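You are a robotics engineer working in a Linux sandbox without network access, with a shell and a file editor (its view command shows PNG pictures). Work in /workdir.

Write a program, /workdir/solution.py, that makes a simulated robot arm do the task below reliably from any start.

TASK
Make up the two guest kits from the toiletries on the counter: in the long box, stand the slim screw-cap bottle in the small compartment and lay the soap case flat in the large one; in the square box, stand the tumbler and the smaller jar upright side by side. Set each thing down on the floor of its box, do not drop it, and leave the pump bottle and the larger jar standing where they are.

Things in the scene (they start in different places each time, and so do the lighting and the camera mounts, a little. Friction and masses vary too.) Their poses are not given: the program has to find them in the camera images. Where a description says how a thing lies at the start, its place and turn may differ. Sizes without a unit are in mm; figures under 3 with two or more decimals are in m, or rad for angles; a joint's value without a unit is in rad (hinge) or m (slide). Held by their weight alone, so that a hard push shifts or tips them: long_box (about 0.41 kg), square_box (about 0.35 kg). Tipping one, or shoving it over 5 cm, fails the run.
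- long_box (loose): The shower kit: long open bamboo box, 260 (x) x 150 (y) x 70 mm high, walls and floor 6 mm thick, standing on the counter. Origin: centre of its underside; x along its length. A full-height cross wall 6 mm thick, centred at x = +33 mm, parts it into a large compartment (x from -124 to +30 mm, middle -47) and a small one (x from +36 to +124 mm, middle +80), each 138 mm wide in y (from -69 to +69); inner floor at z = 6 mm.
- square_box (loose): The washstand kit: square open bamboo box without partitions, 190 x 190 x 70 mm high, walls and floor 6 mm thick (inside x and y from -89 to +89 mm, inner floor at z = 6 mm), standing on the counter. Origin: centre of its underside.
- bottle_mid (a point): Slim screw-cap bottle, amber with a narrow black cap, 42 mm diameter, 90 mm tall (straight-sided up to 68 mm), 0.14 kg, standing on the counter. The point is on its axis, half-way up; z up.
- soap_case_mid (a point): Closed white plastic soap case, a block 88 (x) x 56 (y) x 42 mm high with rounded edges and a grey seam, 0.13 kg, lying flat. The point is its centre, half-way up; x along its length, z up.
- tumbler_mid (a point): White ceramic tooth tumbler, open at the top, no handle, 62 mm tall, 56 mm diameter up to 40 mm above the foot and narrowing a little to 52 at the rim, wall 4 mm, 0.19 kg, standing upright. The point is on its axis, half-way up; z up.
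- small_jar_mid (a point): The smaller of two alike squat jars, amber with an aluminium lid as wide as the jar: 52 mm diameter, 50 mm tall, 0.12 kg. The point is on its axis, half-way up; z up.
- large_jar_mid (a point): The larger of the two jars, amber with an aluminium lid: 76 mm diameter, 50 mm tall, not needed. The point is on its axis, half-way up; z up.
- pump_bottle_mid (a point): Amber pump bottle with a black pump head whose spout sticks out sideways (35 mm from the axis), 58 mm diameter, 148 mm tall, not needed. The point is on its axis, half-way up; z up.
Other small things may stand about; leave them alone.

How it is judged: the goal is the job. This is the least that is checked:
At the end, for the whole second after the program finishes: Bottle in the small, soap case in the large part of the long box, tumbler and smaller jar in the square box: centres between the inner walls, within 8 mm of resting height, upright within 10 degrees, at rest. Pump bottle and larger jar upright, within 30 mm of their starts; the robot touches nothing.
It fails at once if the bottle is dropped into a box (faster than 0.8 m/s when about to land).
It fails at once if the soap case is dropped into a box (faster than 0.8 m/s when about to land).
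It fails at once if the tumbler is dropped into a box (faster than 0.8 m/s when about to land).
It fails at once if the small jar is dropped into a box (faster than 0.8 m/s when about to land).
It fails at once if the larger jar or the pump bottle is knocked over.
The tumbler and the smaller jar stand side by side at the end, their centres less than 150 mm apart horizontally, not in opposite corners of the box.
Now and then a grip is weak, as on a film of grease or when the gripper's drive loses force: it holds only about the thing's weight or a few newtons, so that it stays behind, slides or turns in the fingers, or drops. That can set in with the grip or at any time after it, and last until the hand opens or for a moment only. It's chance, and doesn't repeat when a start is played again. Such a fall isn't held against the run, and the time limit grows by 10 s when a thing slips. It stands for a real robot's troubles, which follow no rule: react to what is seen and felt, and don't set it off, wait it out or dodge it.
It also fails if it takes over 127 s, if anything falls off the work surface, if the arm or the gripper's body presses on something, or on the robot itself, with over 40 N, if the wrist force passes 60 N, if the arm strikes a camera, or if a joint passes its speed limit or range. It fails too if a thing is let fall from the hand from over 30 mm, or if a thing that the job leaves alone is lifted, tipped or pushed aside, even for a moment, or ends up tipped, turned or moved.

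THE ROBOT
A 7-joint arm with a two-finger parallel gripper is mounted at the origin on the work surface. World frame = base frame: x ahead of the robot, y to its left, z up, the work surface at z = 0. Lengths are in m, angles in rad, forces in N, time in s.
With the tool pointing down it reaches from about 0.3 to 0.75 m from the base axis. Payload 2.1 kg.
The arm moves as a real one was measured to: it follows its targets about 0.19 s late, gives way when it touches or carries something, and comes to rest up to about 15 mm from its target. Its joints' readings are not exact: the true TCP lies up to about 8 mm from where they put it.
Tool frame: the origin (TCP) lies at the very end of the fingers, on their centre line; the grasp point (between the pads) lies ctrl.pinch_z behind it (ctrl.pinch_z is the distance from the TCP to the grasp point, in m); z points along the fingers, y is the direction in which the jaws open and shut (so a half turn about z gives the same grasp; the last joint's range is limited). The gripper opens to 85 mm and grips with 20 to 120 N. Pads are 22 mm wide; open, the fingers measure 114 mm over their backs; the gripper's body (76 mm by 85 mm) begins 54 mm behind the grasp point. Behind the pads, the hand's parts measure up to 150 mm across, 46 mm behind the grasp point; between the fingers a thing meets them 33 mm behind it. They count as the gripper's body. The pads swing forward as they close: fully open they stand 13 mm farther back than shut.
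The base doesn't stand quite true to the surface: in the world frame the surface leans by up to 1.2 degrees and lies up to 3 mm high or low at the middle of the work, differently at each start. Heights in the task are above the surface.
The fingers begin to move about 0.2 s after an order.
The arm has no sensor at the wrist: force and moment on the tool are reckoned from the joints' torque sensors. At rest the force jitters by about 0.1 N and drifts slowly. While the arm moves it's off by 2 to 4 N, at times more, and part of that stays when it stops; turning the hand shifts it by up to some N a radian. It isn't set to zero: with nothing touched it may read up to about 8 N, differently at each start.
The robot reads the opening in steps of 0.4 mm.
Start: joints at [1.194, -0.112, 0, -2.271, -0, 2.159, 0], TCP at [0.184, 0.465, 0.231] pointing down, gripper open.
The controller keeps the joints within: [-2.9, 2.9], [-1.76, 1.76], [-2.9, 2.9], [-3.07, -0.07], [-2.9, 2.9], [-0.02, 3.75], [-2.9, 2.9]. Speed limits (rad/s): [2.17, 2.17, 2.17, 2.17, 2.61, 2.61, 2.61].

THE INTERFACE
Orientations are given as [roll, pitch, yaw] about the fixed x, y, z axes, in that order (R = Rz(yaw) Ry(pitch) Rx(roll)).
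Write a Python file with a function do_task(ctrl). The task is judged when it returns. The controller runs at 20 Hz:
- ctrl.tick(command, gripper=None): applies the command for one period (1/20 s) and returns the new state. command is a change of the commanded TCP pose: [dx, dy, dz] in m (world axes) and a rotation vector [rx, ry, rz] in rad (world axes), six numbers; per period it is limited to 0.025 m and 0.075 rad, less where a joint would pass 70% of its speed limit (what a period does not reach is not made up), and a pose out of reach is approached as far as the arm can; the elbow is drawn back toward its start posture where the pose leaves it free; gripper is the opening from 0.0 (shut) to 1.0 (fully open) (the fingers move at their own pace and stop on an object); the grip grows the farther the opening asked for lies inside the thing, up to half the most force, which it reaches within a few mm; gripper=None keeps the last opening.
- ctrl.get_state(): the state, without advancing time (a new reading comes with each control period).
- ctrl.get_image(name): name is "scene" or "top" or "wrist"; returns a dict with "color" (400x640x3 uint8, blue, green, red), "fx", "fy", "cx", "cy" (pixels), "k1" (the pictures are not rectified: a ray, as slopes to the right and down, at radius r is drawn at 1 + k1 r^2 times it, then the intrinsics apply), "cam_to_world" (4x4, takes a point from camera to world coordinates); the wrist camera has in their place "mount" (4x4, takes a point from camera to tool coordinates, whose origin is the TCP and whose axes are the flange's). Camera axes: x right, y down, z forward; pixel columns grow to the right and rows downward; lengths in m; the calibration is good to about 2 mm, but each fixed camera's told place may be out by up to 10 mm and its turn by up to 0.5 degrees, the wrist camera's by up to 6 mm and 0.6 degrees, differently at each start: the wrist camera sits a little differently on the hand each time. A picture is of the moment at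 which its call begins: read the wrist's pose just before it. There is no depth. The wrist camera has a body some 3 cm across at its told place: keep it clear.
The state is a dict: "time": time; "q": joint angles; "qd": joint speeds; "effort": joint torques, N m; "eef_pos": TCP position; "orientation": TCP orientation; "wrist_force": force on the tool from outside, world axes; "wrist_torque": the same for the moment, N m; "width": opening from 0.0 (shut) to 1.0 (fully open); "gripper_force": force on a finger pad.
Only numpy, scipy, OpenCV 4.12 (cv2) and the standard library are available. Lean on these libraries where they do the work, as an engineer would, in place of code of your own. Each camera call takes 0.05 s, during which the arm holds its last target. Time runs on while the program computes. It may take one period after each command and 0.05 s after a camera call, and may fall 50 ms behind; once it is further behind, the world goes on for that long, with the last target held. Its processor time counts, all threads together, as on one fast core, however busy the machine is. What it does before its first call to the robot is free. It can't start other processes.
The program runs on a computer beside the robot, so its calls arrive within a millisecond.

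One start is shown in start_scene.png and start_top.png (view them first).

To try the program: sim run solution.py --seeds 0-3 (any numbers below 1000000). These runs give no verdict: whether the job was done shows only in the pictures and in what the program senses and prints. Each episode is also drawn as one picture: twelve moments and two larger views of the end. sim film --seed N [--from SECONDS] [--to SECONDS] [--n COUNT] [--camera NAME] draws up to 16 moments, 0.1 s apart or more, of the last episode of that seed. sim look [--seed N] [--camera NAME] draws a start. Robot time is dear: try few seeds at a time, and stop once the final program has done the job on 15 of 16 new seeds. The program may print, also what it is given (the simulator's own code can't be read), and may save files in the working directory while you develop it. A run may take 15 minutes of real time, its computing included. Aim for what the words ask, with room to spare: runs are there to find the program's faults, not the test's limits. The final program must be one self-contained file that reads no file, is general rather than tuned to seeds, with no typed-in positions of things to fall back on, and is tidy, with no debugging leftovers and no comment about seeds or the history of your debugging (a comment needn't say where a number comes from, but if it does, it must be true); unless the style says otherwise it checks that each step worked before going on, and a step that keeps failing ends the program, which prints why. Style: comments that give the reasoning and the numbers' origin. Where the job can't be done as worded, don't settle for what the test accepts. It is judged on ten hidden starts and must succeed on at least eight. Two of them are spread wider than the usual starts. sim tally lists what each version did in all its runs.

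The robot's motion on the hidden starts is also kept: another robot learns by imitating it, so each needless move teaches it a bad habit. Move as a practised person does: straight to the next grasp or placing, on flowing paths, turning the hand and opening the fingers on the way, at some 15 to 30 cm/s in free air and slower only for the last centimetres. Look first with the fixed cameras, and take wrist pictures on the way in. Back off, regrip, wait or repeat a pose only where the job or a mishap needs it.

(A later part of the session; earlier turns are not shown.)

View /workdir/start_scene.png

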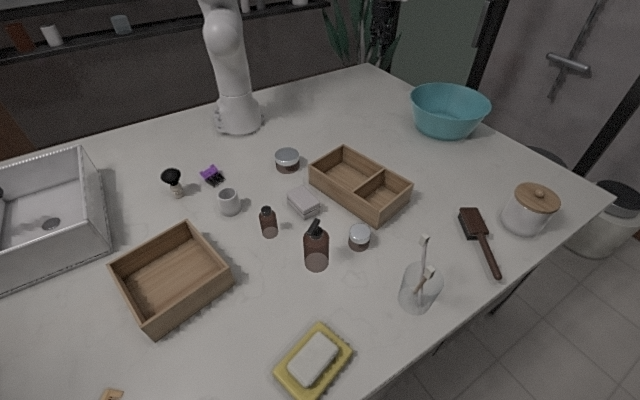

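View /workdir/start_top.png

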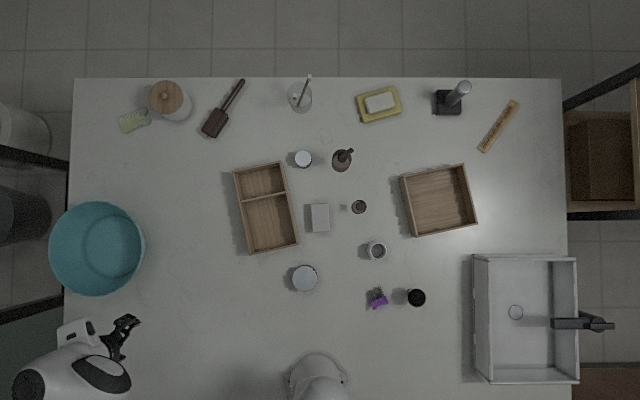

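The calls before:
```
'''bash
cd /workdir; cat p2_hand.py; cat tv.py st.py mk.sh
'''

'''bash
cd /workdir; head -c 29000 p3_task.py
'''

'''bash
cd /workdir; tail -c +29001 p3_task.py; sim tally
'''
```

```text


# ---------------------------------------------------------------- the hand

STROKE = 0.085


def setback(opening):
    """How far the fingertips stand behind the TCP. The pads swing on a link; this arc gives the task's 13 mm."""
    return 0.0572 - np.sqrt(0.0575 ** 2 - (opening / 2 - 0.0055) ** 2)


class Fingertips:
    """The outline of the fully open pads as the wrist camera sees it, in the tool frame."""
    height = 0.0

    def edges(self, eye):
        x, y, z = np.eye(3)
        rows = []
        for side in (-1, 1):
            corner = side * STROKE / 2 * y - setback(STROKE) * z
            rows += [edge_rows(corner + np.linspace(-0.008, 0.008, 16)[:, None] * x, x, -side * y),
                     edge_rows(corner - 0.011 * x + side * np.linspace(0.0015, 0.0055, 10)[:, None] * y, y, -x),
                     edge_rows(corner + 0.011 * x - np.linspace(0.004, 0.020, 8)[:, None] * z, z, -side * y)]
        return np.vstack(rows)


def find_mount(shot):
    """The wrist camera's pose on the hand: its told place may be 6 mm out, but it sees the fingertips."""
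    view = View([shot], np.array(shot["mount"]))
    tips = [Thing("fingertips", Fingertips(), np.eye(4))]
    slide_camera(view, tips, 0.012, 0.0008, np.arange(-0.012, 0.0121, 0.002))
    met, _ = fit([view], tips, spread([0.005, 0.005, 0.005, 0.002, 0.002, 0.008], FIXED), (0.002, 0.0015, 0.001, 0.001))
    if met < 0.5:
        raise Failure("the wrist camera does not show the fingertips")
    return view.T


def hand_points(opening):
    """Points on the lower outline of the hand, in the tool frame. All obstacles stand on the counter, so
    whatever clears these points clears the hand."""
    pad, tip = opening / 2, setback(opening)
    levels = [      # half width in x, distance out in y, distance behind the TCP; from the task's hand sizes
        (0.011, pad, tip), (0.011, pad + 0.0145, tip),
        (0.014, pad + 0.024, tip + 0.036), (0.020, pad + 0.008, tip + 0.042), (0.014, pad + 0.0325, tip + 0.044),
        (0.014, max(pad + 0.0325, 0.069), 0.088)]
    points = [(k * x, side * y, -back) for x, y, back in levels for k in (-1, 0, 1) for side in (-1, 1)]
    for x, rx, ry, back, count in [(0, 0.042, 0.047, 0.073, 12),          # the gripper's body
                                   (-0.066, 0.021, 0.021, 0.122, 6),      # the camera, with its 6 mm of doubt
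                                   (0, 0.060, 0.060, 0.165, 12),          # the flange
                                   (0, 0.100, 0.100, 0.230, 12)]:         # the wrist, which matters only when tilted
        points += list(circle(count) * [rx, ry, 0] + [x, 0, -back])
    return np.array(points)


def surface_points(shape):
    """Points on a toiletry's bottom and top outline, in its own frame."""
    if isinstance(shape, Round):
        outline = shape.radius * circle(12)
    else:
        outline = grid([-1, -0.5, 0, 0.5, 1], [-1, 0, 1], [0]) * shape.half
    return np.vstack([outline, outline + shape.height * UP])


def tool_pose(config):
    """Pose of the tool for configurations (x, y, z, yaw, tilt): pointing down, then tilted about the jaw axis."""
    config = np.asarray(config, float)
    c, s = np.cos(config[..., 3]), np.sin(config[..., 3])
    ct, st = np.cos(config[..., 4]), np.sin(config[..., 4])
    T = np.zeros(config.shape[:-1] + (4, 4))
    T[..., :3, 0] = np.stack([c * ct, s * ct, st], -1)
    T[..., :3, 1] = np.stack([s, -c, 0 * c], -1)
    T[..., :3, 2] = np.stack([c * st, s * st, -ct], -1)
    T[..., :3, 3], T[..., 3, 3] = config[..., :3], 1
    return T


def swept(configs, points):
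    """Points of the tool frame, placed at each of the configurations."""
    T = tool_pose(configs)
    return points @ T[:, :3, :3].transpose(0, 2, 1) + T[:, None, :3, 3]


# ---------------------------------------------------------------- obstacles and paths

class Clutter:
    """Whatever else stands on the counter: the places where both fixed cameras see something unexplained."""
    CELL, CORNER, SIZE = 0.008, np.array([0.05, -0.62, 0.0]), (112, 156, 28)

    def __init__(self, top, scene, things):
        cells = self.CORNER + self.CELL * grid(*map(np.arange, self.SIZE))
        solid = cells[:, 2] > 0.02          # anything lower cannot be told from a shadow
        for view, hidden_counts in ((top, 0), (scene, 1)):      # what a known thing hides from the side may be there
            smooth = cv2.GaussianBlur(view.image, (0, 0), 0.8)
            light, red, green = cv2.split(smooth)
            contrast = cv2.morphologyEx(light, cv2.MORPH_GRADIENT, np.ones((3, 3)))
            marked = ((light < 50) | (np.hypot(red, green) > 0.22 * (light + 10)) | (contrast > 20)).astype(np.uint8)
            marked = cv2.morphologyEx(marked, cv2.MORPH_CLOSE, np.ones((5, 5)))
            for thing in things:
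                hull = cv2.convexHull(view.project(apply(thing.T, surface_points(thing.shape))).astype(np.int32))
                cv2.fillConvexPoly(marked, hull, hidden_counts)
                cv2.polylines(marked, [hull], True, hidden_counts, 7)
            solid[solid] = (marked * view.usable).ravel()[view.index(view.project(cells[solid]))] > 0
        for thing in things:                # close by a known thing it is only that thing's shadow
            solid[solid] = thing.distance(cells[solid]) > 0.03
        # Two unrelated things in line with the two cameras make a ghost in mid-air or a speck; a real thing
        # has some breadth and goes down to the counter.
        solid = solid.reshape(self.SIZE)[:, :, 3:]
        support = ndimage.maximum_filter(solid, (5, 5, 1))
        support[:, :, 0] = ndimage.maximum_filter(ndimage.binary_opening(solid[:, :, :2].any(2), np.ones((3, 3))), 5)
        self.heights = (solid * np.cumprod(support, 2) * self.CELL * np.arange(3, self.SIZE[2])).max(2)
        self.ground = cells.reshape(*self.SIZE, 3)[:, :, 0]
        free = cells[:, 2].reshape(self.SIZE) > np.where(self.heights > 0, self.heights, -1)[..., None]
        self.distances = ndimage.distance_transform_edt(free, sampling=self.CELL)

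    def cell(self, points):
        index = np.clip(np.rint((points - self.CORNER) / self.CELL).astype(int), 0, np.array(self.SIZE) - 1)
        return tuple(np.moveaxis(index, -1, 0))

    def distance(self, points):
        return self.distances[self.cell(points)]


SIDE_MARGIN = 0.018     # in travel, kept beside every obstacle
TOP_MARGIN = 0.034      # and above it: covers the rounding of the corners, or a thing sliding down in the fingers
TURN_ARM = 0.19         # a radian of turning takes as long as this much travel, which keeps the joints slow enough
METRIC = np.array([1, 1, 1, TURN_ARM, 1.5 * TURN_ARM])
PATH_STEP = 0.004


def upper_hull(x, y):
    hull = []
    for p in zip(x, y):
        while len(hull) > 1 and ((hull[-1][0] - hull[-2][0]) * (p[1] - hull[-2][1])
                                 >= (hull[-1][1] - hull[-2][1]) * (p[0] - hull[-2][0])):
            hull.pop()
        hull.append(p)
    return np.interp(x, *np.array(hull).T)


def plan_path(start, goal, points, obstacles, clutter, shunned=(), overview=0.0):
    """Straight up, across just above whatever is in the way, straight down, with the corners rounded.

    The crossing bows sideways where that is shorter than climbing, or keeps a load from passing over a shunned
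    thing; its first two thirds stay above `overview`. Returns configurations about PATH_STEP apart, with the share of the crossing done as a sixth column.
    """
    heights = ndimage.maximum_filter(clutter.heights, 5)
    for thing in obstacles:
        outline = apply(thing.T, surface_points(thing.shape))
        near = thing.distance(clutter.ground + thing.middle()[2] * UP) < SIDE_MARGIN
        if isinstance(thing.shape, Box):
            near = Block.distance(thing.shape, apply(inverse(thing.T), clutter.ground)) < SIDE_MARGIN
        heights = np.maximum(heights, near * outline[:, 2].max())

    u = np.linspace(0, 1, 41)
    sideways = np.cross(UP, goal[:3] - start[:3])
    best = (np.inf, None)
    for bow in (0, 0.12, -0.12, 0.24, -0.24):
        cross = start + u[:, None] * (goal - start)
        cross[:, :3] += bow * np.sin(np.pi * u)[:, None] * sideways
        cross[:, 2] = 0
        p = swept(cross, points)
        lowest = (heights[clutter.cell(p)[:2]] - p[..., 2]).max(1) + TOP_MARGIN
        lowest = np.maximum(lowest, overview * (u < 0.67))
        lowest[[0, -1]] = np.maximum(lowest[[0, -1]], [start[2], goal[2]])
        cross[:, 2] = upper_hull(u, lowest)
        line = np.vstack([start, cross, goal])
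        steps = np.linalg.norm(np.diff(line, axis=0) * METRIC, axis=1)
        reach = np.hypot(cross[:, 0], cross[:, 1])
        cost = steps.sum() + 0.1 * abs(bow) + (bow != 0 and (reach.min() < 0.32 or reach.max() > 0.74))
        for thing in shunned:
            cost += 0.15 * (np.linalg.norm(cross[:, :2] - thing.T[:2, 3], axis=1).min() < thing.shape.radius + 0.028)
        if cost < best[0]:
            best = (cost, np.c_[line, np.r_[0, u, 1]], np.r_[0, np.cumsum(steps + 1e-9)])
    _, line, along = best
    s = np.linspace(0, along[-1], int(along[-1] / PATH_STEP) + 3)
    path = np.array([np.interp(s, along, column) for column in line.T]).T
    # Mirroring the ends keeps them in place under the smoothing.
    padded = np.pad(path, ((30, 30), (0, 0)), "reflect", reflect_type="odd")
    return ndimage.gaussian_filter1d(padded, 0.022 / PATH_STEP, axis=0)[30:-30]


def straight_path(start, goal):
    """For moves up or down, which have no crossing still to do."""
    n = int(np.linalg.norm((goal - start) * METRIC) / PATH_STEP) + 3
    return np.linspace(np.r_[start, 1], np.r_[goal, 1], n)


def time_path(path, creep=0.0):
    """The time at each point: 26 cm/s in free air, easing in bends and at the ends, 3.5 cm/s for the last `creep`."""
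    x = path[:, :5] * METRIC
    ds = np.linalg.norm(np.diff(x, axis=0), axis=1) + 1e-9
    heading = np.diff(x, axis=0) / ds[:, None]
    bend = np.r_[0, np.linalg.norm(np.diff(heading, axis=0), axis=1) / ds[1:], 0]
    left = np.r_[np.cumsum(ds[::-1])[::-1], 0]
    speed = np.minimum(0.26, np.sqrt(0.7 / (bend + 1e-6)))
    speed = np.minimum(speed, 0.035 + 2.8 * np.maximum(left - creep, 0))
    speed[0] = 0.01
    for order in (range(len(ds)), range(len(ds), 0, -1)):
        for i in order:
            j = i + order.step
            speed[j] = min(speed[j], np.sqrt(speed[i] ** 2 + 2 * 0.5 * ds[min(i, j)]))      # 0.5 m/s^2
    return np.r_[0, np.cumsum(2 * ds / (speed[:-1] + speed[1:]))]


# ---------------------------------------------------------------- the arm

PERIOD = 0.05
# Modified Denavit-Hartenberg rows (a, d, twist in quarter turns) of this arm; they reproduce its TCP readings.
LINKS = [(0, 0.333, 0), (0, 0, -1), (0, 0.316, 1), (0.0825, 0, 1), (-0.0825, 0.384, -1), (0, 0, 1), (0.088, 0, 1)]
# Fitted to logged free moves, which it matches to about 2 mm: the arm stands where it was sent LAG_AGES ago, less
# the give of a spring (in the joints and at the tool) under drag, friction and a constant torque. Only the ratios
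# of these numbers mean anything.
LAG_AGES = np.array([0.125, 0.175, 0.225])
JOINT_SPRING = np.diag([75, 42, 104, 8, 43, 62, 12])
TOOL_SPRING = np.diag([236, 236, 236, 3.5, 3.5, 3.5])
DRAG = np.array([1.7, 3.2, 3.1, 2.0, 1.3, 2.8, 0.3])
FRICTION = np.array([0, 0.70, 0, 0.27, 0.63, 1.26, 0.24])
BIAS = np.array([-0.19, -0.73, -0.18, 0.43, 0, -0.10, -0.03])
# The controller drops what would take a joint past 70% of its speed limit; stay under that.
JOINT_STEP = 0.62 * PERIOD * np.array([2.17] * 4 + [2.61] * 3)


def jacobian(q, tcp):
    T, columns = np.eye(4), []
    for angle, (a, d, twist) in zip(q, LINKS):
        T = T @ pose((a, 0, 0), (twist * np.pi / 2, 0, 0)) @ pose((0, 0, d), (0, 0, angle))
        columns.append(np.r_[np.cross(T[:3, 2], tcp - T[:3, 3]), T[:3, 2]])
    return np.array(columns).T


class Arm:
    """Makes the measured tool pose follow a target 0.2 s late: the modelled give is fed forward, and what error
    remains is estimated and taken off the command."""

    def __init__(self, ctrl):
        self.ctrl = ctrl
        self.state = ctrl.get_state()
        self.command = self.target = self.pose()
        self.sent = [(self.state["time"], self.command)]
        self.last_step = self.state["time"] - PERIOD
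        self.error = np.zeros(6)
        self.slack = np.zeros(7)        # the side, -1..1, from which each joint was last driven
        self.rate = np.zeros(7)         # the joint speeds that the targets ask for
        self.opening = STROKE

    def pose(self):
        T = pose(self.state["eef_pos"])
        T[:3, :3] = Rotation.from_euler("xyz", self.state["orientation"]).as_matrix()
        return T

    def width(self):
        return self.state["width"] * STROKE

    def step(self, target, touching=False):
        """One control period. While touching, an error in height is the contact's doing and is not fought."""
        self.state = self.ctrl.get_state()
        here, now = self.pose(), self.state["time"]
        gaps = np.array([difference(here, T) for _, T in self.sent])
        error = [np.interp(now - LAG_AGES, [t for t, _ in self.sent], g).mean() for g in gaps.T]
        self.error += 0.15 * np.array([1, 1, not touching, 1, 1, 1]) * (np.clip(error, -0.04, 0.04) - self.error)

        J = jacobian(self.state["q"], here[:3, 3])
        to_joints = np.linalg.pinv(J)
        turned = to_joints @ difference(target, self.target)
        self.rate += 0.6 * (turned / max(now - self.last_step, PERIOD) - self.rate)
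        self.slack += np.clip(np.clip(self.slack + turned / 0.001, -1, 1) - self.slack, -0.7, 0.7)
        self.target, self.last_step = target, now
        give = J @ np.linalg.solve(JOINT_SPRING + J.T @ TOOL_SPRING @ J, DRAG * self.rate + FRICTION * self.slack + BIAS)

        move = difference(nudged(target, give - self.error), self.command)
        move /= max(1, np.linalg.norm(move[:3]) / 0.0245, np.linalg.norm(move[3:]) / 0.074,
                    np.max(np.abs(to_joints @ move) / JOINT_STEP))
        self.command = nudged(self.command, move)
        self.state = self.ctrl.tick(move.tolist(), float(np.clip(self.opening / STROKE, 0, 1)))
        self.sent = self.sent[-6:] + [(self.state["time"], nudged(self.command, -give))]
import sys,pickle,time,numpy as np,cv2
import p1_vision as S
np.set_printoptions(precision=3,suppress=True,linewidth=200)
def overlay(v,img,things,box,z):
    x0,y0,x1,y1=box
    im=cv2.resize(np.clip(img[y0:y1,x0:x1]*1.3,0,255).astype(np.uint8),None,fx=z,fy=z,interpolation=cv2.INTER_CUBIC)
    for t in things:
        for p in v.outline(t,things)[1]:
            cv2.circle(im,tuple(int(a) for a in ((p-[x0,y0]+.5)*z)),1,(0,255,0),-1 if z>3 else 0) if z>3 else im.__setitem__((min(max(int((p[1]-y0+.5)*z),0),im.shape[0]-1),min(max(int((p[0]-x0+.5)*z),0),im.shape[1]-1)),(0,255,0))
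        cv2.putText(im,t.name[:2],tuple(int(a) for a in (v.project(S.apply(t.T,np.array([.08*(t.name=='long box'),0,.03])))-[x0,y0])*z),0,.45,(0,0,255))
    return im
def load(s):
    d=pickle.load(open(f'data/s{s}.pkl','rb'))
    return d,[S.View(d[n],np.array(d[n][0]['cam_to_world'])) for n in ('top','scene')]
if __name__=='__main__':
  ims=[];M={}
  for s in eval(sys.argv[1]):
    d,V=load(s); t=time.process_time()
    try: th=S.survey(*V)
    except S.Failure as e: print(s,e); continue
    T=list(th.values()); M[s]=(th,[v.T for v in V])
    print(s,'%.2fs'%(time.process_time()-t),' '.join('%s %.2f'%(k[:2],S.score(th[k],V,T)) for k in S.TOILETRIES), 'yaw %.2f'%S.yaw_of(th['long box'].T))
    z=float(sys.argv[2])
    ims.append(np.hstack([overlay(V[0],d['top'][0]['color'],T,(160,110,470,310),z),overlay(V[1],d['scene'][0]['color'],T,(110,110,450,310),z)]))
  pickle.dump(M,open('data/maps.pkl','wb'))
  cv2.imwrite('pics/o.png',np.vstack(ims[:4]))
from tv import *
import cProfile,pstats
M={}
for s in eval(sys.argv[1]):
    d,V=load(s); pool=[]
    oc=S.candidates
    def c(*a,**k):
        r=oc(*a,**k); pool.extend(r); return r
    S.candidates=c
    try: th=S.survey(*V)
    except S.Failure as e: print(s,e); continue
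    finally: S.candidates=oc
    T=list(th.values()); M[s]=(th,[v.T for v in V]); o=''
    for n in S.TOILETRIES:
        riv=[(S.score(c,V,[t for t in T if t.distance(c.middle())>.01]),c) for c in pool if c.name==n and np.linalg.norm(c.middle()-th[n].middle())>.02]
        r=max(riv,key=lambda a:a[0]); w=min(T,key=lambda t:t.distance(r[1].middle()))
        o+='%s %.2f/%.2f%s '%(n[:2],S.score(th[n],V,T),r[0],w.name[:2] if w.distance(r[1].middle())<.01 else '--')
    # gaps
    g=''
    for n in ('bottle','tumbler','small jar','soap case'):
        t=th[n]; p=S.apply(t.T,t.shape.edges(np.array([0,0,1.]))[:,:3]); p[:,2]=.02
        dd,nn=min((u.distance(p).min(),u.name[:2]) for u in T if u is not t); g+=' %s%3.0f'%(nn,dd*1e3)
    print('%2d'%s,o,g, 'r %.2f-%.2f'%(min(np.hypot(*t.T[:2,3]) for t in T),max(np.hypot(*t.T[:2,3]) for t in T)))


cat p1_vision.py p2_hand.py p3_task.py dbg.py > dev.py
cat p1_vision.py p2_hand.py p3_task.py | grep -v -E '^\s*(LOG|TRACE)\(' > solution.py
```

```text


# ---------------------------------------------------------------- choosing grasps and placings

DESTINATION = {"bottle": ("long box", 1), "soap case": ("long box", 0),
               "tumbler": ("square box", 0), "small jar": ("square box", 0)}
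PARTNER = {"tumbler": "small jar", "small jar": "tumbler"}
LEFT_ALONE = ("pump bottle", "large jar")
# Height of the fingertips above a thing's foot: low enough for a good hold on the straight part of its sides,
# high enough that its top stays short of the linkage, 33 mm behind the grasp point.
TIP_HEIGHT = {"bottle": 0.043, "soap case": 0.017, "tumbler": 0.021, "small jar": 0.017}
ROOMY = 0.014           # clearance beyond which more is of no use
TIGHTEST = 0.002        # and below which a move is not tried
RELEASE_GAP = 0.012     # the jaws open by this much to let go
BARRED = 100            # the cost of what cannot be done; all other costs are in metres of travel


def room_cost(room):
    return 4000 * np.maximum(ROOMY - room, 0) ** 2 + BARRED * (room < TIGHTEST)


def travel_cost(a, b):
    return np.linalg.norm((a - b)[..., :2], axis=-1) + 0.08 * np.abs(a - b)[..., 3]


def reachable(configs, cost):
    """Each configuration with every whole turn of yaw added that the last joint allows, and its cost.

    That joint stands at about bearing minus yaw and ends at 2.9; keep well inside that, and inside the reach.
    """
    wrist = np.linalg.norm(swept(configs, np.array([[0, 0, -0.28]]))[:, 0, :2], axis=1)
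    cost = cost + 10 * np.maximum(wrist - 0.75, 0) + BARRED * ((wrist < 0.27) | (wrist > 0.79))
    configs, cost = np.vstack([configs + [0, 0, 0, k * 2 * np.pi, 0] for k in (-1, 0, 1)]), np.tile(cost, 3)
    twist = np.abs(np.arctan2(configs[:, 1], configs[:, 0]) - configs[:, 3])
    cost = cost + 0.2 * np.maximum(twist - 1.6, 0) + BARRED * (twist > 2.6)
    return configs[twist < 3.2], cost[twist < 3.2]


def upright(thing):
    return thing.T[2, 2] > 0.9


def upright_tilt(grip):
    """The hand's tilt at which a thing, held as `grip`, is upright."""
    return np.arctan2(grip[0, 2], -grip[2, 2])


class Planner:
    """Chooses where to take things and where to put them, from the map."""

    def __init__(self, things, clutter, pinch_z):
        self.things, self.clutter, self.pinch_z = things, clutter, pinch_z

    def others(self, thing):
        return [t for t in self.things.values() if t is not thing]

    def box_of(self, thing):
        return self.things[DESTINATION[thing.name][0]]

    def floor_at(self, points):
        inside = [rectangle_distance(*apply(inverse(self.things[name].T), points)[..., :2].T, shape.half) < 0
                  for name, shape in BOXES.items()]
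        return Box.FLOOR * np.any(inside, 0)

    def in_box(self, thing):
        box = self.box_of(thing)
        x, *half = box.shape.cells[DESTINATION[thing.name][1]]
        p = apply(inverse(box.T), thing.middle())
        return upright(thing) and rectangle_distance(p[0] - x, p[1], half) < 0.005 - thing.shape.width / 2

    def unfinished(self):
        """The things still to be moved. The pair must end less than 150 mm apart, or the jar moves again."""
        todo = [self.things[name] for name in DESTINATION if not self.in_box(self.things[name])]
        tumbler, small_jar = self.things["tumbler"], self.things["small jar"]
        if not todo and np.linalg.norm(tumbler.middle() - small_jar.middle()) > 0.135:
            return [small_jar]
        return todo

    def room(self, configs, points, thing):
        """The clearance of the given tool points from everything but the thing, at each configuration."""
        p = swept(configs, points)
        # Clutter is seen only roughly and may be a shadow, so it is avoided but never rules a move out.
        room = np.maximum(self.clutter.distance(p).min(1) - 0.004, TIGHTEST)
        reach = np.linalg.norm(p[0, :, :2] - configs[0, :2], axis=1).max() + 2 * ROOMY
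        for other in self.others(thing):
            if other.distance(configs[:, :3] * [1, 1, 0]).min() < reach:
                room = np.minimum(room, other.distance(p).min(1))
        return room

    def spots(self, thing):
        """Where in its box a thing may go, and a cost for each spot."""
        box = self.box_of(thing)
        if thing.name not in PARTNER:
            return apply(box.T, np.array([[box.shape.cells[DESTINATION[thing.name][1]][0], 0, Box.FLOOR]])), np.zeros(1)
        # 39 mm off the middle shares the spare room evenly between the two things and the walls. The corners
        # serve when the other thing has fallen in somewhere awkward.
        offsets = np.vstack([0.039 * circle(4), grid([-0.048, 0.048], [-0.048, 0.048], [0])])
        spots, cost = apply(box.T, offsets + Box.FLOOR * UP), np.repeat([0, 0.5], 4)
        partner = self.things[PARTNER[thing.name]]
        if self.in_box(partner):
            apart = np.linalg.norm(spots - partner.T[:3, 3], axis=1)
            cost = cost + 20 * np.abs(apart - 0.078) + BARRED * (apart > 0.125)
        return spots, cost

    def placings(self, thing, grip, spots, cost, yaws, tilt):
        """The hand configurations that set the thing, held as `grip`, down on the spots, and their costs."""
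        load = apply(grip, surface_points(thing.shape))
        middle = load.mean(0)
        configs = np.c_[np.repeat(spots, len(yaws), 0), np.tile(wrap(yaws), len(spots)), np.full(len(spots) * len(yaws), tilt)]
        R = tool_pose(configs)[:, :3, :3]
        up = R[0, 2]
        lift = load @ up - np.min(load @ up)
        configs[:, :3] += lift.mean() * UP - R @ middle
        load = load + np.maximum(0.025 - lift, 0)[:, None] * up       # the floor under it is no obstacle
        room = self.room(configs, np.vstack([hand_points(thing.shape.width + RELEASE_GAP), load]), thing)
        return reachable(configs, room_cost(room) + np.repeat(cost, len(yaws)))

    def placings_in_box(self, thing, grip):
        # The soap case goes in square to the walls; a round thing may face any way.
        step = np.pi / 2 if isinstance(thing.shape, Block) else np.pi / 8
        yaws = yaw_of(self.box_of(thing).T) + np.arange(0, 2 * np.pi, step)
        spots, cost = self.spots(thing)
        tilt = upright_tilt(grip)       # a steeply tilted hand does not go into a box
        return self.placings(thing, grip, spots, cost + BARRED * (abs(tilt) > 0.55), yaws, tilt)

    def placings_on_counter(self, thing, grip, config):
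        """Free spots nearby for setting a thing down to grasp it anew, as near upright as a tilt of 1 rad allows."""
        spots = grid(*[np.arange(-0.24, 0.25, 0.04)] * 2, [0]) + config[:3] * [1, 1, 0]
        free = np.min([t.distance(spots + 0.02 * UP) for t in (self.clutter, *self.others(thing))], 0)
        keep = (free > 0.07) & (self.floor_at(spots) == 0) & (np.abs(np.hypot(*spots[:, :2].T) - 0.52) < 0.14)
        if not keep.any():
            return config[None], np.array([BARRED])
        tilt = upright_tilt(grip)
        quarters = np.ceil((abs(tilt) - 1.0) / (np.pi / 2)).clip(0)     # quarter turns that it will still lack
        return self.placings(thing, grip, spots[keep], 10 * np.maximum(0.11 - free[keep], 0) + 1 + 3 * quarters,
                             config[3] + np.arange(8) * np.pi / 4, tilt - np.sign(tilt) * quarters * np.pi / 2)

    def best_placing(self, thing, grip, config):
        configs, cost = self.placings_in_box(thing, grip)
        if cost.min() >= BARRED:
            configs, cost = self.placings_on_counter(thing, grip, config)
        cost = cost + travel_cost(config, configs)
        return configs[cost.argmin()], cost.min()

    def grasps(self, thing):
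        """Ways to take a thing, plainest first: (extra cost, opening, configurations that differ only in yaw).

        The plain one is centred and straight down; a narrower opening, a higher hold, a shift along the soap
        case or a tilt are for the tight spots. A fallen thing is taken across its axis with the hand tilted, so
        that tilting the other way stands it up.
        """
        if upright(thing):
            is_block = isinstance(thing.shape, Block)
            yaws = yaw_of(thing.T) + np.arange(0, 2 * np.pi, np.pi if is_block else np.pi / 18)
            height = thing.T[2, 3] + TIP_HEIGHT[thing.name] + self.pinch_z
            ways = grid([0.022, 0.013], [0, 0.007], [0, 0.013, -0.013, 0.026, -0.026] if is_block else [0],
                        [0, 0.25, -0.25, 0.45, -0.45])
            ways = [(np.abs(way - ways[0]) @ [10, 10, 6, 0.8], yaws, *way) for way in ways]
        else:
            lying = thing.T[2, 2] > -0.9
            yaws = np.arctan2(thing.T[1, 2], thing.T[0, 2]) + np.arange(0, 2 * np.pi, np.pi if lying else np.pi / 6)
            top = apply(thing.T, surface_points(thing.shape))[:, 2].max()
            height = max(thing.middle()[2] + 0.005, top - 0.028)
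            ways = [(10 * (0.022 - gap), yaws[None, k], gap, 0, 0, tilt) for k in range(len(yaws))
                    for gap, tilt in grid([0.022, 0.013], [0.78, -0.78, 0.6, -0.6, 0.3, -0.3, 0])]
        for cost, yaws, gap, higher, shift, tilt in sorted(ways, key=lambda way: way[0]):
            configs = np.c_[np.tile([*thing.middle()[:2], height + higher], (len(yaws), 1)), wrap(yaws), np.full(len(yaws), tilt)]
            configs[:, :2] += shift * np.c_[np.cos(yaws), np.sin(yaws)]
            configs[:, :3] += tool_pose(configs)[:, :3, 2] * (self.pinch_z + setback(thing.shape.width))
            yield cost, thing.shape.width + gap, configs

    def next_grasp(self, config):
        """(thing, configuration, opening) of the cheapest grasp, its placing included. So the nearest thing
        with room for the fingers comes first, which makes room for the hemmed-in ones."""
        best = (BARRED, None)
        for thing in self.unfinished():
            carry = np.linalg.norm(self.spots(thing)[0] - thing.middle(), axis=1).min()       # due in any order
            for extra, opening, configs in self.grasps(thing):
                if extra + np.linalg.norm(thing.middle()[:2] - config[:2]) + 0.2 * (extra > 0) > best[0]:
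                    break
                grip = inverse(tool_pose(configs[0])) @ thing.T
                configs, cost = reachable(configs, extra + room_cost(self.room(configs, hand_points(opening), thing)))
                if cost.min() >= best[0]:
                    continue
                places, place_cost = self.placings_in_box(thing, grip)
                if place_cost.min() >= BARRED and not upright(thing):
                    places, place_cost = self.placings_on_counter(thing, grip, configs[cost.argmin()])
                cost += travel_cost(config, configs) + (place_cost + travel_cost(configs[:, None], places)).min(1) - carry
                if cost.min() < best[0]:
                    best = (cost.min(), (thing, configs[cost.argmin()], opening))
        if best[0] > BARRED / 2:
            raise Failure("no room to take the " + " or the ".join(t.name for t in self.unfinished()))
        return best[1]


# ---------------------------------------------------------------- the job

FIRM = 25               # N on a pad: a sound grip reads about 60
MISHAPS_ALLOWED = 4     # for any one thing


class Mishap(Exception):
    """Something went wrong that another try may put right."""

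    def __init__(self, thing, text):
        super().__init__(f"{thing.name}: {text}")
        self.thing = thing


class Job:
    def __init__(self, ctrl):
        self.ctrl = ctrl
        self.mount = find_mount(ctrl.get_image("wrist"))
        self.fixed = {name: self.fixed_view(name) for name in ("top", "scene")}
        self.things = survey(*self.fixed.values())
        self.clutter = Clutter(*self.fixed.values(), self.things.values())
        self.plan = Planner(self.things, self.clutter, ctrl.pinch_z)
        self.arm = Arm(ctrl)
        self.config = np.r_[self.arm.pose()[:3, 3], yaw_of(self.arm.pose()), 0]     # the hand's target
        self.base = np.eye(4)           # takes the poses that the arm reads into the counter's frame
        self.blend = np.zeros(6)        # the part of the latest corrections still to be eased in
        # The doubt about the wrist camera's pose (when at self.last_eye) and about each thing. At first it is
        # the arm's 8 mm, the fixed cameras' 10 mm and the counter's lean.
        self.covariance = spread([0.008, 0.008, 0.006, 0.012, 0.012, 0.010], *[level(0.0015, 0.015)] * len(self.things))
        self.last_eye = self.tool() @ self.mount
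        self.held = self.grip = None    # the thing in the hand, and its pose in the tool frame
        self.grip_width = 0.0
        self.grip_edges = None          # its edges in the wrist picture
        self.slid = 0.0                 # how far it has been seen to slide down since
        self.taken_at = None            # the configuration at which it was grasped
        self.pad_forces = []            # the force on the pads since then, period by period
        self.weak = False               # whether that grip has shown itself weak
        self.unchecked = None           # a thing just set down, to be checked on the way up

    def fixed_view(self, name, T=None):
        shots = [self.ctrl.get_image(name) for _ in range(2)]       # the mean of two has less noise
        return View(shots, np.array(shots[0]["cam_to_world"]) if T is None else T)

    def tool(self):
        return self.base @ self.arm.pose()

    # ------------------------------------------------------------ looking from the wrist

    def wrist_view(self):
        self.arm.state = self.ctrl.get_state()
        view = View([self.ctrl.get_image("wrist")], self.mount)
        # The hand fills the picture below its fingertips, except for the gap between the pads.
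        pad, tip = self.arm.width() / 2 - 0.002, -setback(self.arm.width())
        (left, row), (right, _), (_, palm) = view.project(
            np.array([[-0.013, pad, tip], [-0.013, -pad, tip], [-0.034, 0, -0.100]])).astype(int)
        view.usable[palm:] = view.usable[row:, :left] = view.usable[row:, right:] = 0
        view.T = self.tool() @ self.mount
        return view

    def rows_of(self, thing):
        return 6 + 6 * list(self.things.values()).index(thing) + np.arange(6)

    def put_on_map(self, thing, T, doubt=0.003):
        thing.T, rows = T, self.rows_of(thing)
        self.covariance[rows] = self.covariance[:, rows] = 0
        self.covariance[rows, rows] = level(doubt, 0.04) ** 2

    def doubt(self):
        return np.sqrt(self.covariance[0, 0] + self.covariance[1, 1])

    def locate(self, view):
        """Correct the hand's place in the map, and the map itself, from a wrist picture."""
        # The doubt grows as the hand travels (the joint readings' errors change) and turns (the mount's does).
        step = difference(view.T, self.last_eye)
        way, turn = np.linalg.norm(step[:3]), np.linalg.norm(step[3:])
        lever = np.eye(len(self.covariance))
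        lever[:3, 3:6] = np.cross(np.eye(3), step[:3]).T
        self.covariance = lever @ self.covariance @ lever.T
        self.covariance[:6, :6] += spread([0.0005 + 0.012 * way + 0.002 * turn] * 3, [0.001 + 0.008 * way + 0.007 * turn] * 3)
        self.last_eye = view.T

        things = self.plan.others(self.held)
        load = [Thing(self.held.name, self.held.shape, self.tool() @ self.grip)] if self.held else []
        rows = np.ix_(*[np.concatenate([np.arange(6), *map(self.rows_of, things)])] * 2)
        saved = [(body, body.T) for body in (view, *things)]
        if self.doubt() > 0.008:
            slide_camera(view, [t for t in things if view.sees(t)], 0.021, 0.003, (0, -0.008, 0.008))
        met, covariance = fit([view], things, self.covariance[rows], (0.008, 0.004, 0.002), load)
        LOG("locate", self.arm.state["time"], [t.name[:2] for t in things if view.sees(t)], met, self.doubt() * 1e3, np.sqrt(covariance[0, 0] + covariance[1, 1]) * 1e3, difference(view.T @ inverse(self.mount), self.tool()) * 1e3)
        if met < 0.4:
            for body, T in saved:
                body.T = T
        else:
            self.covariance[rows] = covariance
            self.base = view.T @ inverse(self.mount) @ inverse(self.arm.pose())

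    def shows(self, view, thing):
        """The share of the thing's edges found where the map has them; None if too little of it is in view."""
        points, pixels, normals, kinds = view.outline(thing, self.things.values(), shown_only=True)
        if len(points) < max(15, 0.4 * len(view.outline(thing)[0])):
            return None
        span = 0.0015 * view.focal[0] / np.linalg.norm(points - view.T[:3, 3], axis=1).mean()
        offset, weight = view.edge_offsets(pixels, normals, kinds, 1.5 * span)
        LOG("shows", thing.name, np.mean((np.abs(offset) < span) & (weight > 0.3)), len(points))
        return np.mean((np.abs(offset) < span) & (weight > 0.3))

    def check_placed(self, view):
        thing = self.unchecked
        share = self.shows(view, thing) if thing else None
        if share is not None:
            self.unchecked = None
            LOG("placed", thing.name, share, apply(inverse(self.plan.box_of(thing).T), thing.T[:3, 3]) * 1e3)
            if share < 0.35:
                raise Mishap(thing, "not standing where it was set down")

    def note_grip(self, view):
        """Remember where the held thing's edges are in the picture: they stay put for as long as it does."""
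        view.T, thing = self.mount, Thing(self.held.name, self.held.shape, self.grip)
        fit([view], [thing], spread(FIXED, [0.002, 0.001, 0.001, 0, 0, 0]), (0.004, 0.002))
        _, pixels, normals, kinds = view.outline(thing, shown_only=True)
        offset, weight = view.edge_offsets(pixels, normals, kinds, 4)
        clear = (weight > 0.3) & (np.abs(normals[:, 1]) > 0.4)      # a slide moves edges up or down the picture
        LOG("note", thing.name, difference(thing.T, self.grip) * 1e3, clear.sum())
        self.grip, self.grip_edges = thing.T, ((pixels + offset[:, None] * normals)[clear], normals[clear], kinds[clear])

    def check_grip(self, view):
        """If the held thing has moved in the picture, find how far it has slid down and turned between the pads."""
        thing = self.held
        if len(self.grip_edges[0]) < 5:
            return
        offset, weight = view.edge_offsets(*self.grip_edges, 3)
        LOG("still", thing.name, np.mean((np.abs(offset) < 1.5) & (weight > 0.15)))
        if np.mean((np.abs(offset) < 1.5) & (weight > 0.15)) > 0.35:
            return
        coarse, down = view.coarse(2), -self.tool()[2, :3]
        coarse.T, pivot = self.mount, pose((0, 0, -self.ctrl.pinch_z))
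        moves = grid(np.arange(0, 0.034, 0.003), np.arange(-0.9, 0.91, 0.075))
        grips = [pivot @ pose(slide * down, (0, turn, 0)) @ inverse(pivot) @ self.grip for slide, turn in moves]
        # One picture hardly tells a small turn from a small slide; the slide is the likelier and the safer guess.
        scores = [score(Thing(thing.name, thing.shape, T), [coarse], ()) for T in grips] - 0.15 * np.abs(moves[:, 1])
        best = scores.argmax()
        slide, turn = moves[best]
        LOG("inhand", thing.name, slide * 1e3, turn, scores.max(), scores[12])
        if (slide > 0.005 or abs(turn) > 0.2) and scores[best] > max(SURE, scores[np.abs(moves).sum(1).argmin()] + 0.16):
            self.grip, self.slid = grips[best], self.slid + slide
            # A dip of the grip's force that has passed explains a small slide; otherwise the pads are slippery.
            self.weak = self.weak or self.slid > 0.012 or min(self.pad_forces) > FIRM
            self.note_grip(view)
            raise Mishap(thing, "has moved in the fingers")

    # ------------------------------------------------------------ moving

    def hold(self, touching=False):
        """One period with the target at self.config."""
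        self.blend *= 0.7
        self.arm.step(nudged(inverse(self.base) @ tool_pose(self.config), self.blend), touching)
        TRACE(self)

    def force(self):
        return np.array(self.arm.state["wrist_force"])

    def follow(self, path, thing, anchor=None, on_picture=None, on_step=None, creep=0.0):
        """Run along a path for the sake of a thing, taking wrist pictures on the way and bending the path's
        end after the anchor's newly seen pose. The callbacks are told the share of the crossing done and the
        height above the end; on_step may return True to end the move there."""
        times = time_path(path, creep)
        planned, shift = anchor and anchor.T, np.zeros(5)
        clock, pictured, forces = 0.0, 0.05, [self.force()] * 10
        last = self.ctrl.get_state()["time"] - PERIOD
        while clock < times[-1]:
            # The arm holds still for a picture; half of that is made up, which keeps the motion even.
            now = self.ctrl.get_state()["time"]
            clock, last = clock + np.clip(now - last, PERIOD, 1.5 * PERIOD), now
            point = np.array([np.interp(clock, times, column) for column in path.T])
            self.config = point[:5] + point[5] * shift
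            share, height = point[5], self.tool()[2, 3] - path[-1, 2]
            self.hold(touching=share > 0.98 and height < creep)
            if on_step and on_step(share, height):
                return
            # The force reading wanders by some N in motion, so only a quick, large change is a knock.
            forces = forces[1:] + [self.force()]
            if np.linalg.norm(forces[-1] - np.median(forces, 0)) > 12:
                self.back_off()
                raise Mishap(thing, "the hand met something")
            if on_picture and clock > pictured + 0.42 and (share < 0.98 or height > 0.045 + creep):
                pictured, before = clock, inverse(self.base) @ tool_pose(self.config)
                try:
                    on_picture(self.wrist_view(), share, height)
                finally:
                    if anchor:
                        turn = difference(anchor.T, planned)[5] * (isinstance(anchor.shape, Block) or not upright(anchor))
                        shift = np.r_[apply(anchor.T @ inverse(planned), path[-1, :3]) - path[-1, :3], turn, 0]
                    self.config = point[:5] + share * shift
                    self.blend += difference(before, inverse(self.base) @ tool_pose(self.config))

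    def back_off(self):
        """Stop pushing on: return to where the hand was a moment ago, and rise a little."""
        self.config[:3] = apply(self.base, self.arm.sent[0][1][:3, 3] + self.arm.error[:3])
        self.config[2] = max(self.config[2], self.tool()[2, 3]) + 0.015
        for _ in range(8):
            self.hold(touching=True)

    def path_to(self, goal, opening, overview=0.0):
        if np.linalg.norm(((goal - self.config) * METRIC)[[0, 1, 3, 4]]) < 0.012:
            return straight_path(self.config, goal)
        points = [hand_points(self.arm.width()), hand_points(opening)]
        shunned = []
        if self.held:
            points.append(apply(self.grip, surface_points(self.held.shape)))
            shunned = [self.things[name] for name in LEFT_ALONE]        # a slip must not land on these
        return plan_path(self.config, goal, np.vstack(points), self.plan.others(self.held), self.clutter, shunned, overview)

    def jaws(self, opening, done):
        self.arm.opening = opening
        for _ in range(16):
            self.hold(touching=self.arm.state["gripper_force"] > 0)
            if done():
                return True
        return False

    def open_jaws(self, thing):
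        opening = thing.shape.width + RELEASE_GAP
        if not self.jaws(opening, lambda: self.arm.width() > opening - RELEASE_GAP / 2):
            raise Failure("the fingers do not open")

    # ------------------------------------------------------------ the steps

    def pick(self, thing, config, opening):
        LOG("next", thing.name, self.ctrl.get_state()["time"], config, opening, self.plan.room(config[None], hand_points(opening), thing) * 1e3)
        matches = []

        def on_step(share, height):
            if share > 0.03:            # clear of the last box, the jaws take their next opening
                self.arm.opening = opening

        def on_picture(view, share, height):
            self.locate(view)
            self.check_placed(view)
            matches.extend(m for m in [self.shows(view, thing)] if m is not None)
            if share > 0.98 and matches and max(matches) < 0.35:
                raise Mishap(thing, "not where it was seen")

        # Until the hand has been located it keeps high, where its camera takes in several things at once.
        overview = 0.19 if self.doubt() > 0.008 else 0.0
        self.follow(self.path_to(config, opening, overview), thing, thing, on_picture, on_step)
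        for _ in range(20):             # the fingers start 0.2 s after the order, by when the last 4 mm are done
            if np.linalg.norm(self.tool()[:3, 3] - self.config[:3]) < 0.004:
                break
            self.hold()
        # 10 mm inside the thing is deep enough for the full grip, and the jaws cannot snap shut if it escapes.
        firm = self.jaws(thing.shape.width - 0.010, lambda: self.arm.state["gripper_force"] > FIRM)
        if not firm and abs(self.arm.width() - thing.shape.width) < 0.005:
            print(f"{thing.name}: weak grip, gripping again")
            self.open_jaws(thing)
            firm = self.jaws(thing.shape.width - 0.010, lambda: self.arm.state["gripper_force"] > FIRM)
        LOG("grip", thing.name, self.arm.state["time"], self.arm.width() * 1e3, self.arm.state["gripper_force"], (inverse(self.tool()) @ thing.T)[:3, 3] * 1e3, (self.tool()[:3, 3] - self.config[:3]) * 1e3)
        if not firm or abs(self.arm.width() - thing.shape.width) > 0.006:
            raise Mishap(thing, "no firm grip")
        # The jaws centre the thing and square it up; its height and its place along the pads stay.
        grip, middle = inverse(self.tool()) @ thing.T, UP * thing.shape.height / 2
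        self.grip = inverse(tool_pose([0, 0, 0, 0, upright_tilt(grip)]))
        self.grip[:3, 3] = apply(grip, middle) * [1, 0, 1] - self.grip[:3, :3] @ middle
        self.held, self.grip_width, self.taken_at = thing, self.arm.width(), self.config.copy()
        self.weak, self.slid, self.pad_forces = False, 0.0, [self.arm.state["gripper_force"]]
        self.note_grip(self.wrist_view())

    def place(self):
        thing = self.held
        if self.weak and np.linalg.norm(self.config[:2] - self.taken_at[:2]) < 0.06:
            # A weak grip noticed early is not worth the journey: put the thing back and take it afresh.
            spot = self.taken_at[None, :3] * [1, 1, 0]
            configs, cost = self.plan.placings(thing, self.grip, spot + self.plan.floor_at(spot) * UP, [0],
                                               self.taken_at[3:4], np.clip(upright_tilt(self.grip), -0.8, 0.8))
            goal = np.r_[self.taken_at[:2], configs[0, 2], self.taken_at[3], configs[0, 4]]
        else:
            goal, cost = self.plan.best_placing(thing, self.grip, self.config)
            if cost >= BARRED:
                raise Failure(f"no room to set the {thing.name} down")
        floor = float(self.plan.floor_at(goal[:3]))
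        overshoot = 0.018 + self.slid   # the target goes on below the floor, until the floor is felt
        lifts, heights = [], []

        def on_step(share, height):
            if self.arm.width() < self.grip_width - 0.005:
                self.held, thing.T = None, self.tool() @ self.grip
                raise Mishap(thing, "slipped from the fingers")
            self.pad_forces.append(self.arm.state["gripper_force"])
            if max(self.pad_forces[-4:]) < FIRM and not self.weak:
                self.weak = True
                if share < 0.1:
                    raise Mishap(thing, "the grip has weakened")
            lifts.append(self.force()[2])
            heights.append(height)
            if share < 0.98 or len(heights) < 5 or height > overshoot + 0.035:
                return False
            # Landed: the force jumps, or near the floor the hand stalls although its target sinks on.
            stalled = height < overshoot + 0.008 and abs(heights[-4] - height) < 0.0012 and self.config[2] < goal[2] - 0.004
            return lifts[-1] - np.median(lifts[-10:]) > 3.5 or stalled

        def on_picture(view, share, height):
            self.locate(view)
            self.check_grip(view)

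        anchor = self.plan.box_of(thing) if floor else None
        path = self.path_to(goal - [0, 0, overshoot, 0, 0], self.grip_width)
        self.follow(path, thing, anchor, on_picture, on_step, creep=overshoot + 0.003)
        LOG("down", thing.name, self.arm.state["time"], (self.tool() @ self.grip)[2, 3] * 1e3, (self.tool()[:3, 3] - self.config[:3]) * 1e3, np.round(lifts[-8:], 1), np.round(np.array(heights[-8:]) * 1e3, 1))
        self.confi
```

```text
g[2] = self.tool()[2, 3] - 0.002
        self.open_jaws(thing)
        T = self.tool() @ self.grip
        if T[2, 2] > 0.9:
            T = pose(T[:3, 3], yaw_of(T) * UP)
        T[2, 3] += floor - apply(T, surface_points(thing.shape))[:, 2].min()
        self.put_on_map(thing, T)
        self.held, self.unchecked = None, thing

    def rise(self, thing):
        """Straight up until the fingers are clear of the thing and the boxes; the view from there."""
        goal = np.r_[self.config[:2], max(self.config[2], 0.14), self.config[3:]]
        self.follow(straight_path(self.config, goal), thing)
        view = self.wrist_view()
        self.locate(view)
        return view

    def find_again(self, thing):
        """After a mishap: let go, and look for the thing, first under the hand, then with the fixed cameras."""
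        self.unchecked = None
        lost_at = thing.middle()
        self.open_jaws(thing)
        others = self.plan.others(thing)

        def places_within(radius, places):
            places = places[np.linalg.norm(places[:, :2] - lost_at[:2], axis=1) < radius]
            return places + self.plan.floor_at(places)[:, None] * UP

        thing.T = pose(-UP)             # off the map while the hand is being located
        view = self.rise(thing)
        found = search_dropped(thing, [view.coarse(4)], places_within(0.06, work_area()), others, upright_only=True)
        if found is not None:
            self.put_on_map(thing, found)
            self.locate(view)
            if (self.shows(view, thing) or 0) > 0.65:
                return
        # It is somewhere near, which the way to the lookout must allow for.
        thing.T = pose(lost_at * [1, 1, 0])
        # Drawn back toward its base the arm hides little from above; the second lookout shows that little.
        bearing = np.arctan2(lost_at[1], lost_at[0])
        for swing, radius in ((0, 0.2), (-0.8 * np.sign(bearing), 1.0)):
            lookout = np.array([0.33 * np.cos(bearing + swing), 0.33 * np.sin(bearing + swing), 0.24, self.config[3] + swing, 0])
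            self.follow(self.path_to(lookout, self.arm.opening), thing)
            for _ in range(4):
                self.hold()
            views = [self.fixed_view(name, view.T) for name, view in self.fixed.items()]
            found = search_dropped(thing, views, places_within(radius, busy_places(views[0], work_area())), others)
            if found is not None:
                self.put_on_map(thing, found, 0.005)
                return
        raise Failure(f"the {thing.name} is lost, or lies in a way that cannot be put right")

    def run(self):
        mishaps = dict.fromkeys(DESTINATION, 0)
        lost = None
        while True:
            try:
                if lost:
                    self.find_again(lost)
                    lost = None
                elif self.held:
                    self.place()
                elif self.plan.unfinished():
                    self.pick(*self.plan.next_grasp(self.config))
                elif self.unchecked:
                    self.check_placed(self.rise(self.unchecked))
                    self.unchecked = None
                else:
                    return
            except Mishap as mishap:
                print(mishap)
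                LOG("mishap", str(mishap), self.arm.state["time"])
                mishaps[mishap.thing.name] += 1
                if mishaps[mishap.thing.name] > MISHAPS_ALLOWED:
                    raise Failure(f"the {mishap.thing.name} keeps going wrong") from None
                lost = None if self.held else mishap.thing


def do_task(ctrl):
    try:
        Job(ctrl).run()
        print("Both kits are made up.")
    except Failure as why:
        print("Stopped:", why)
version 1, cap.py: 2 runs, on seeds 0-1; peak wrist force 0 N, highest fall 0 mm, largest shift of a thing to be left alone 0 mm
version 2, exp1.py: 2 runs, on seeds 0-1; peak wrist force 2 N, highest fall 0 mm, largest shift of a thing to be left alone 0 mm
version 3, cap.py: 64 runs, on seeds 0-23,100-139; peak wrist force 0 N, highest fall 0 mm, largest shift of a thing to be left alone 0 mm
version 4, dev.py: 2 runs, on seeds 0-1; peak wrist force 28 N, highest fall 1 mm, largest shift of a thing to be left alone 0 mm
version 5, exp2.py: 1 runs, on seeds 3; peak wrist force 2 N, highest fall 0 mm, largest shift of a thing to be left alone 0 mm
version 6, dev.py: 3 runs, on seeds 0-2; peak wrist force 11 N, highest fall 1 mm, largest shift of a thing to be left alone 0 mm
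version 7, dev.py: 6 runs, on seeds 3-8; peak wrist force 12 N, highest fall 0 mm, largest shift of a thing to be left alone 0 mm
version 8, t1.py: 2 runs, on seeds 9-10; peak wrist force 20 N, highest fall 132 mm, largest shift of a thing to be left alone 0 mm
The program as it stands hasn't run.
```

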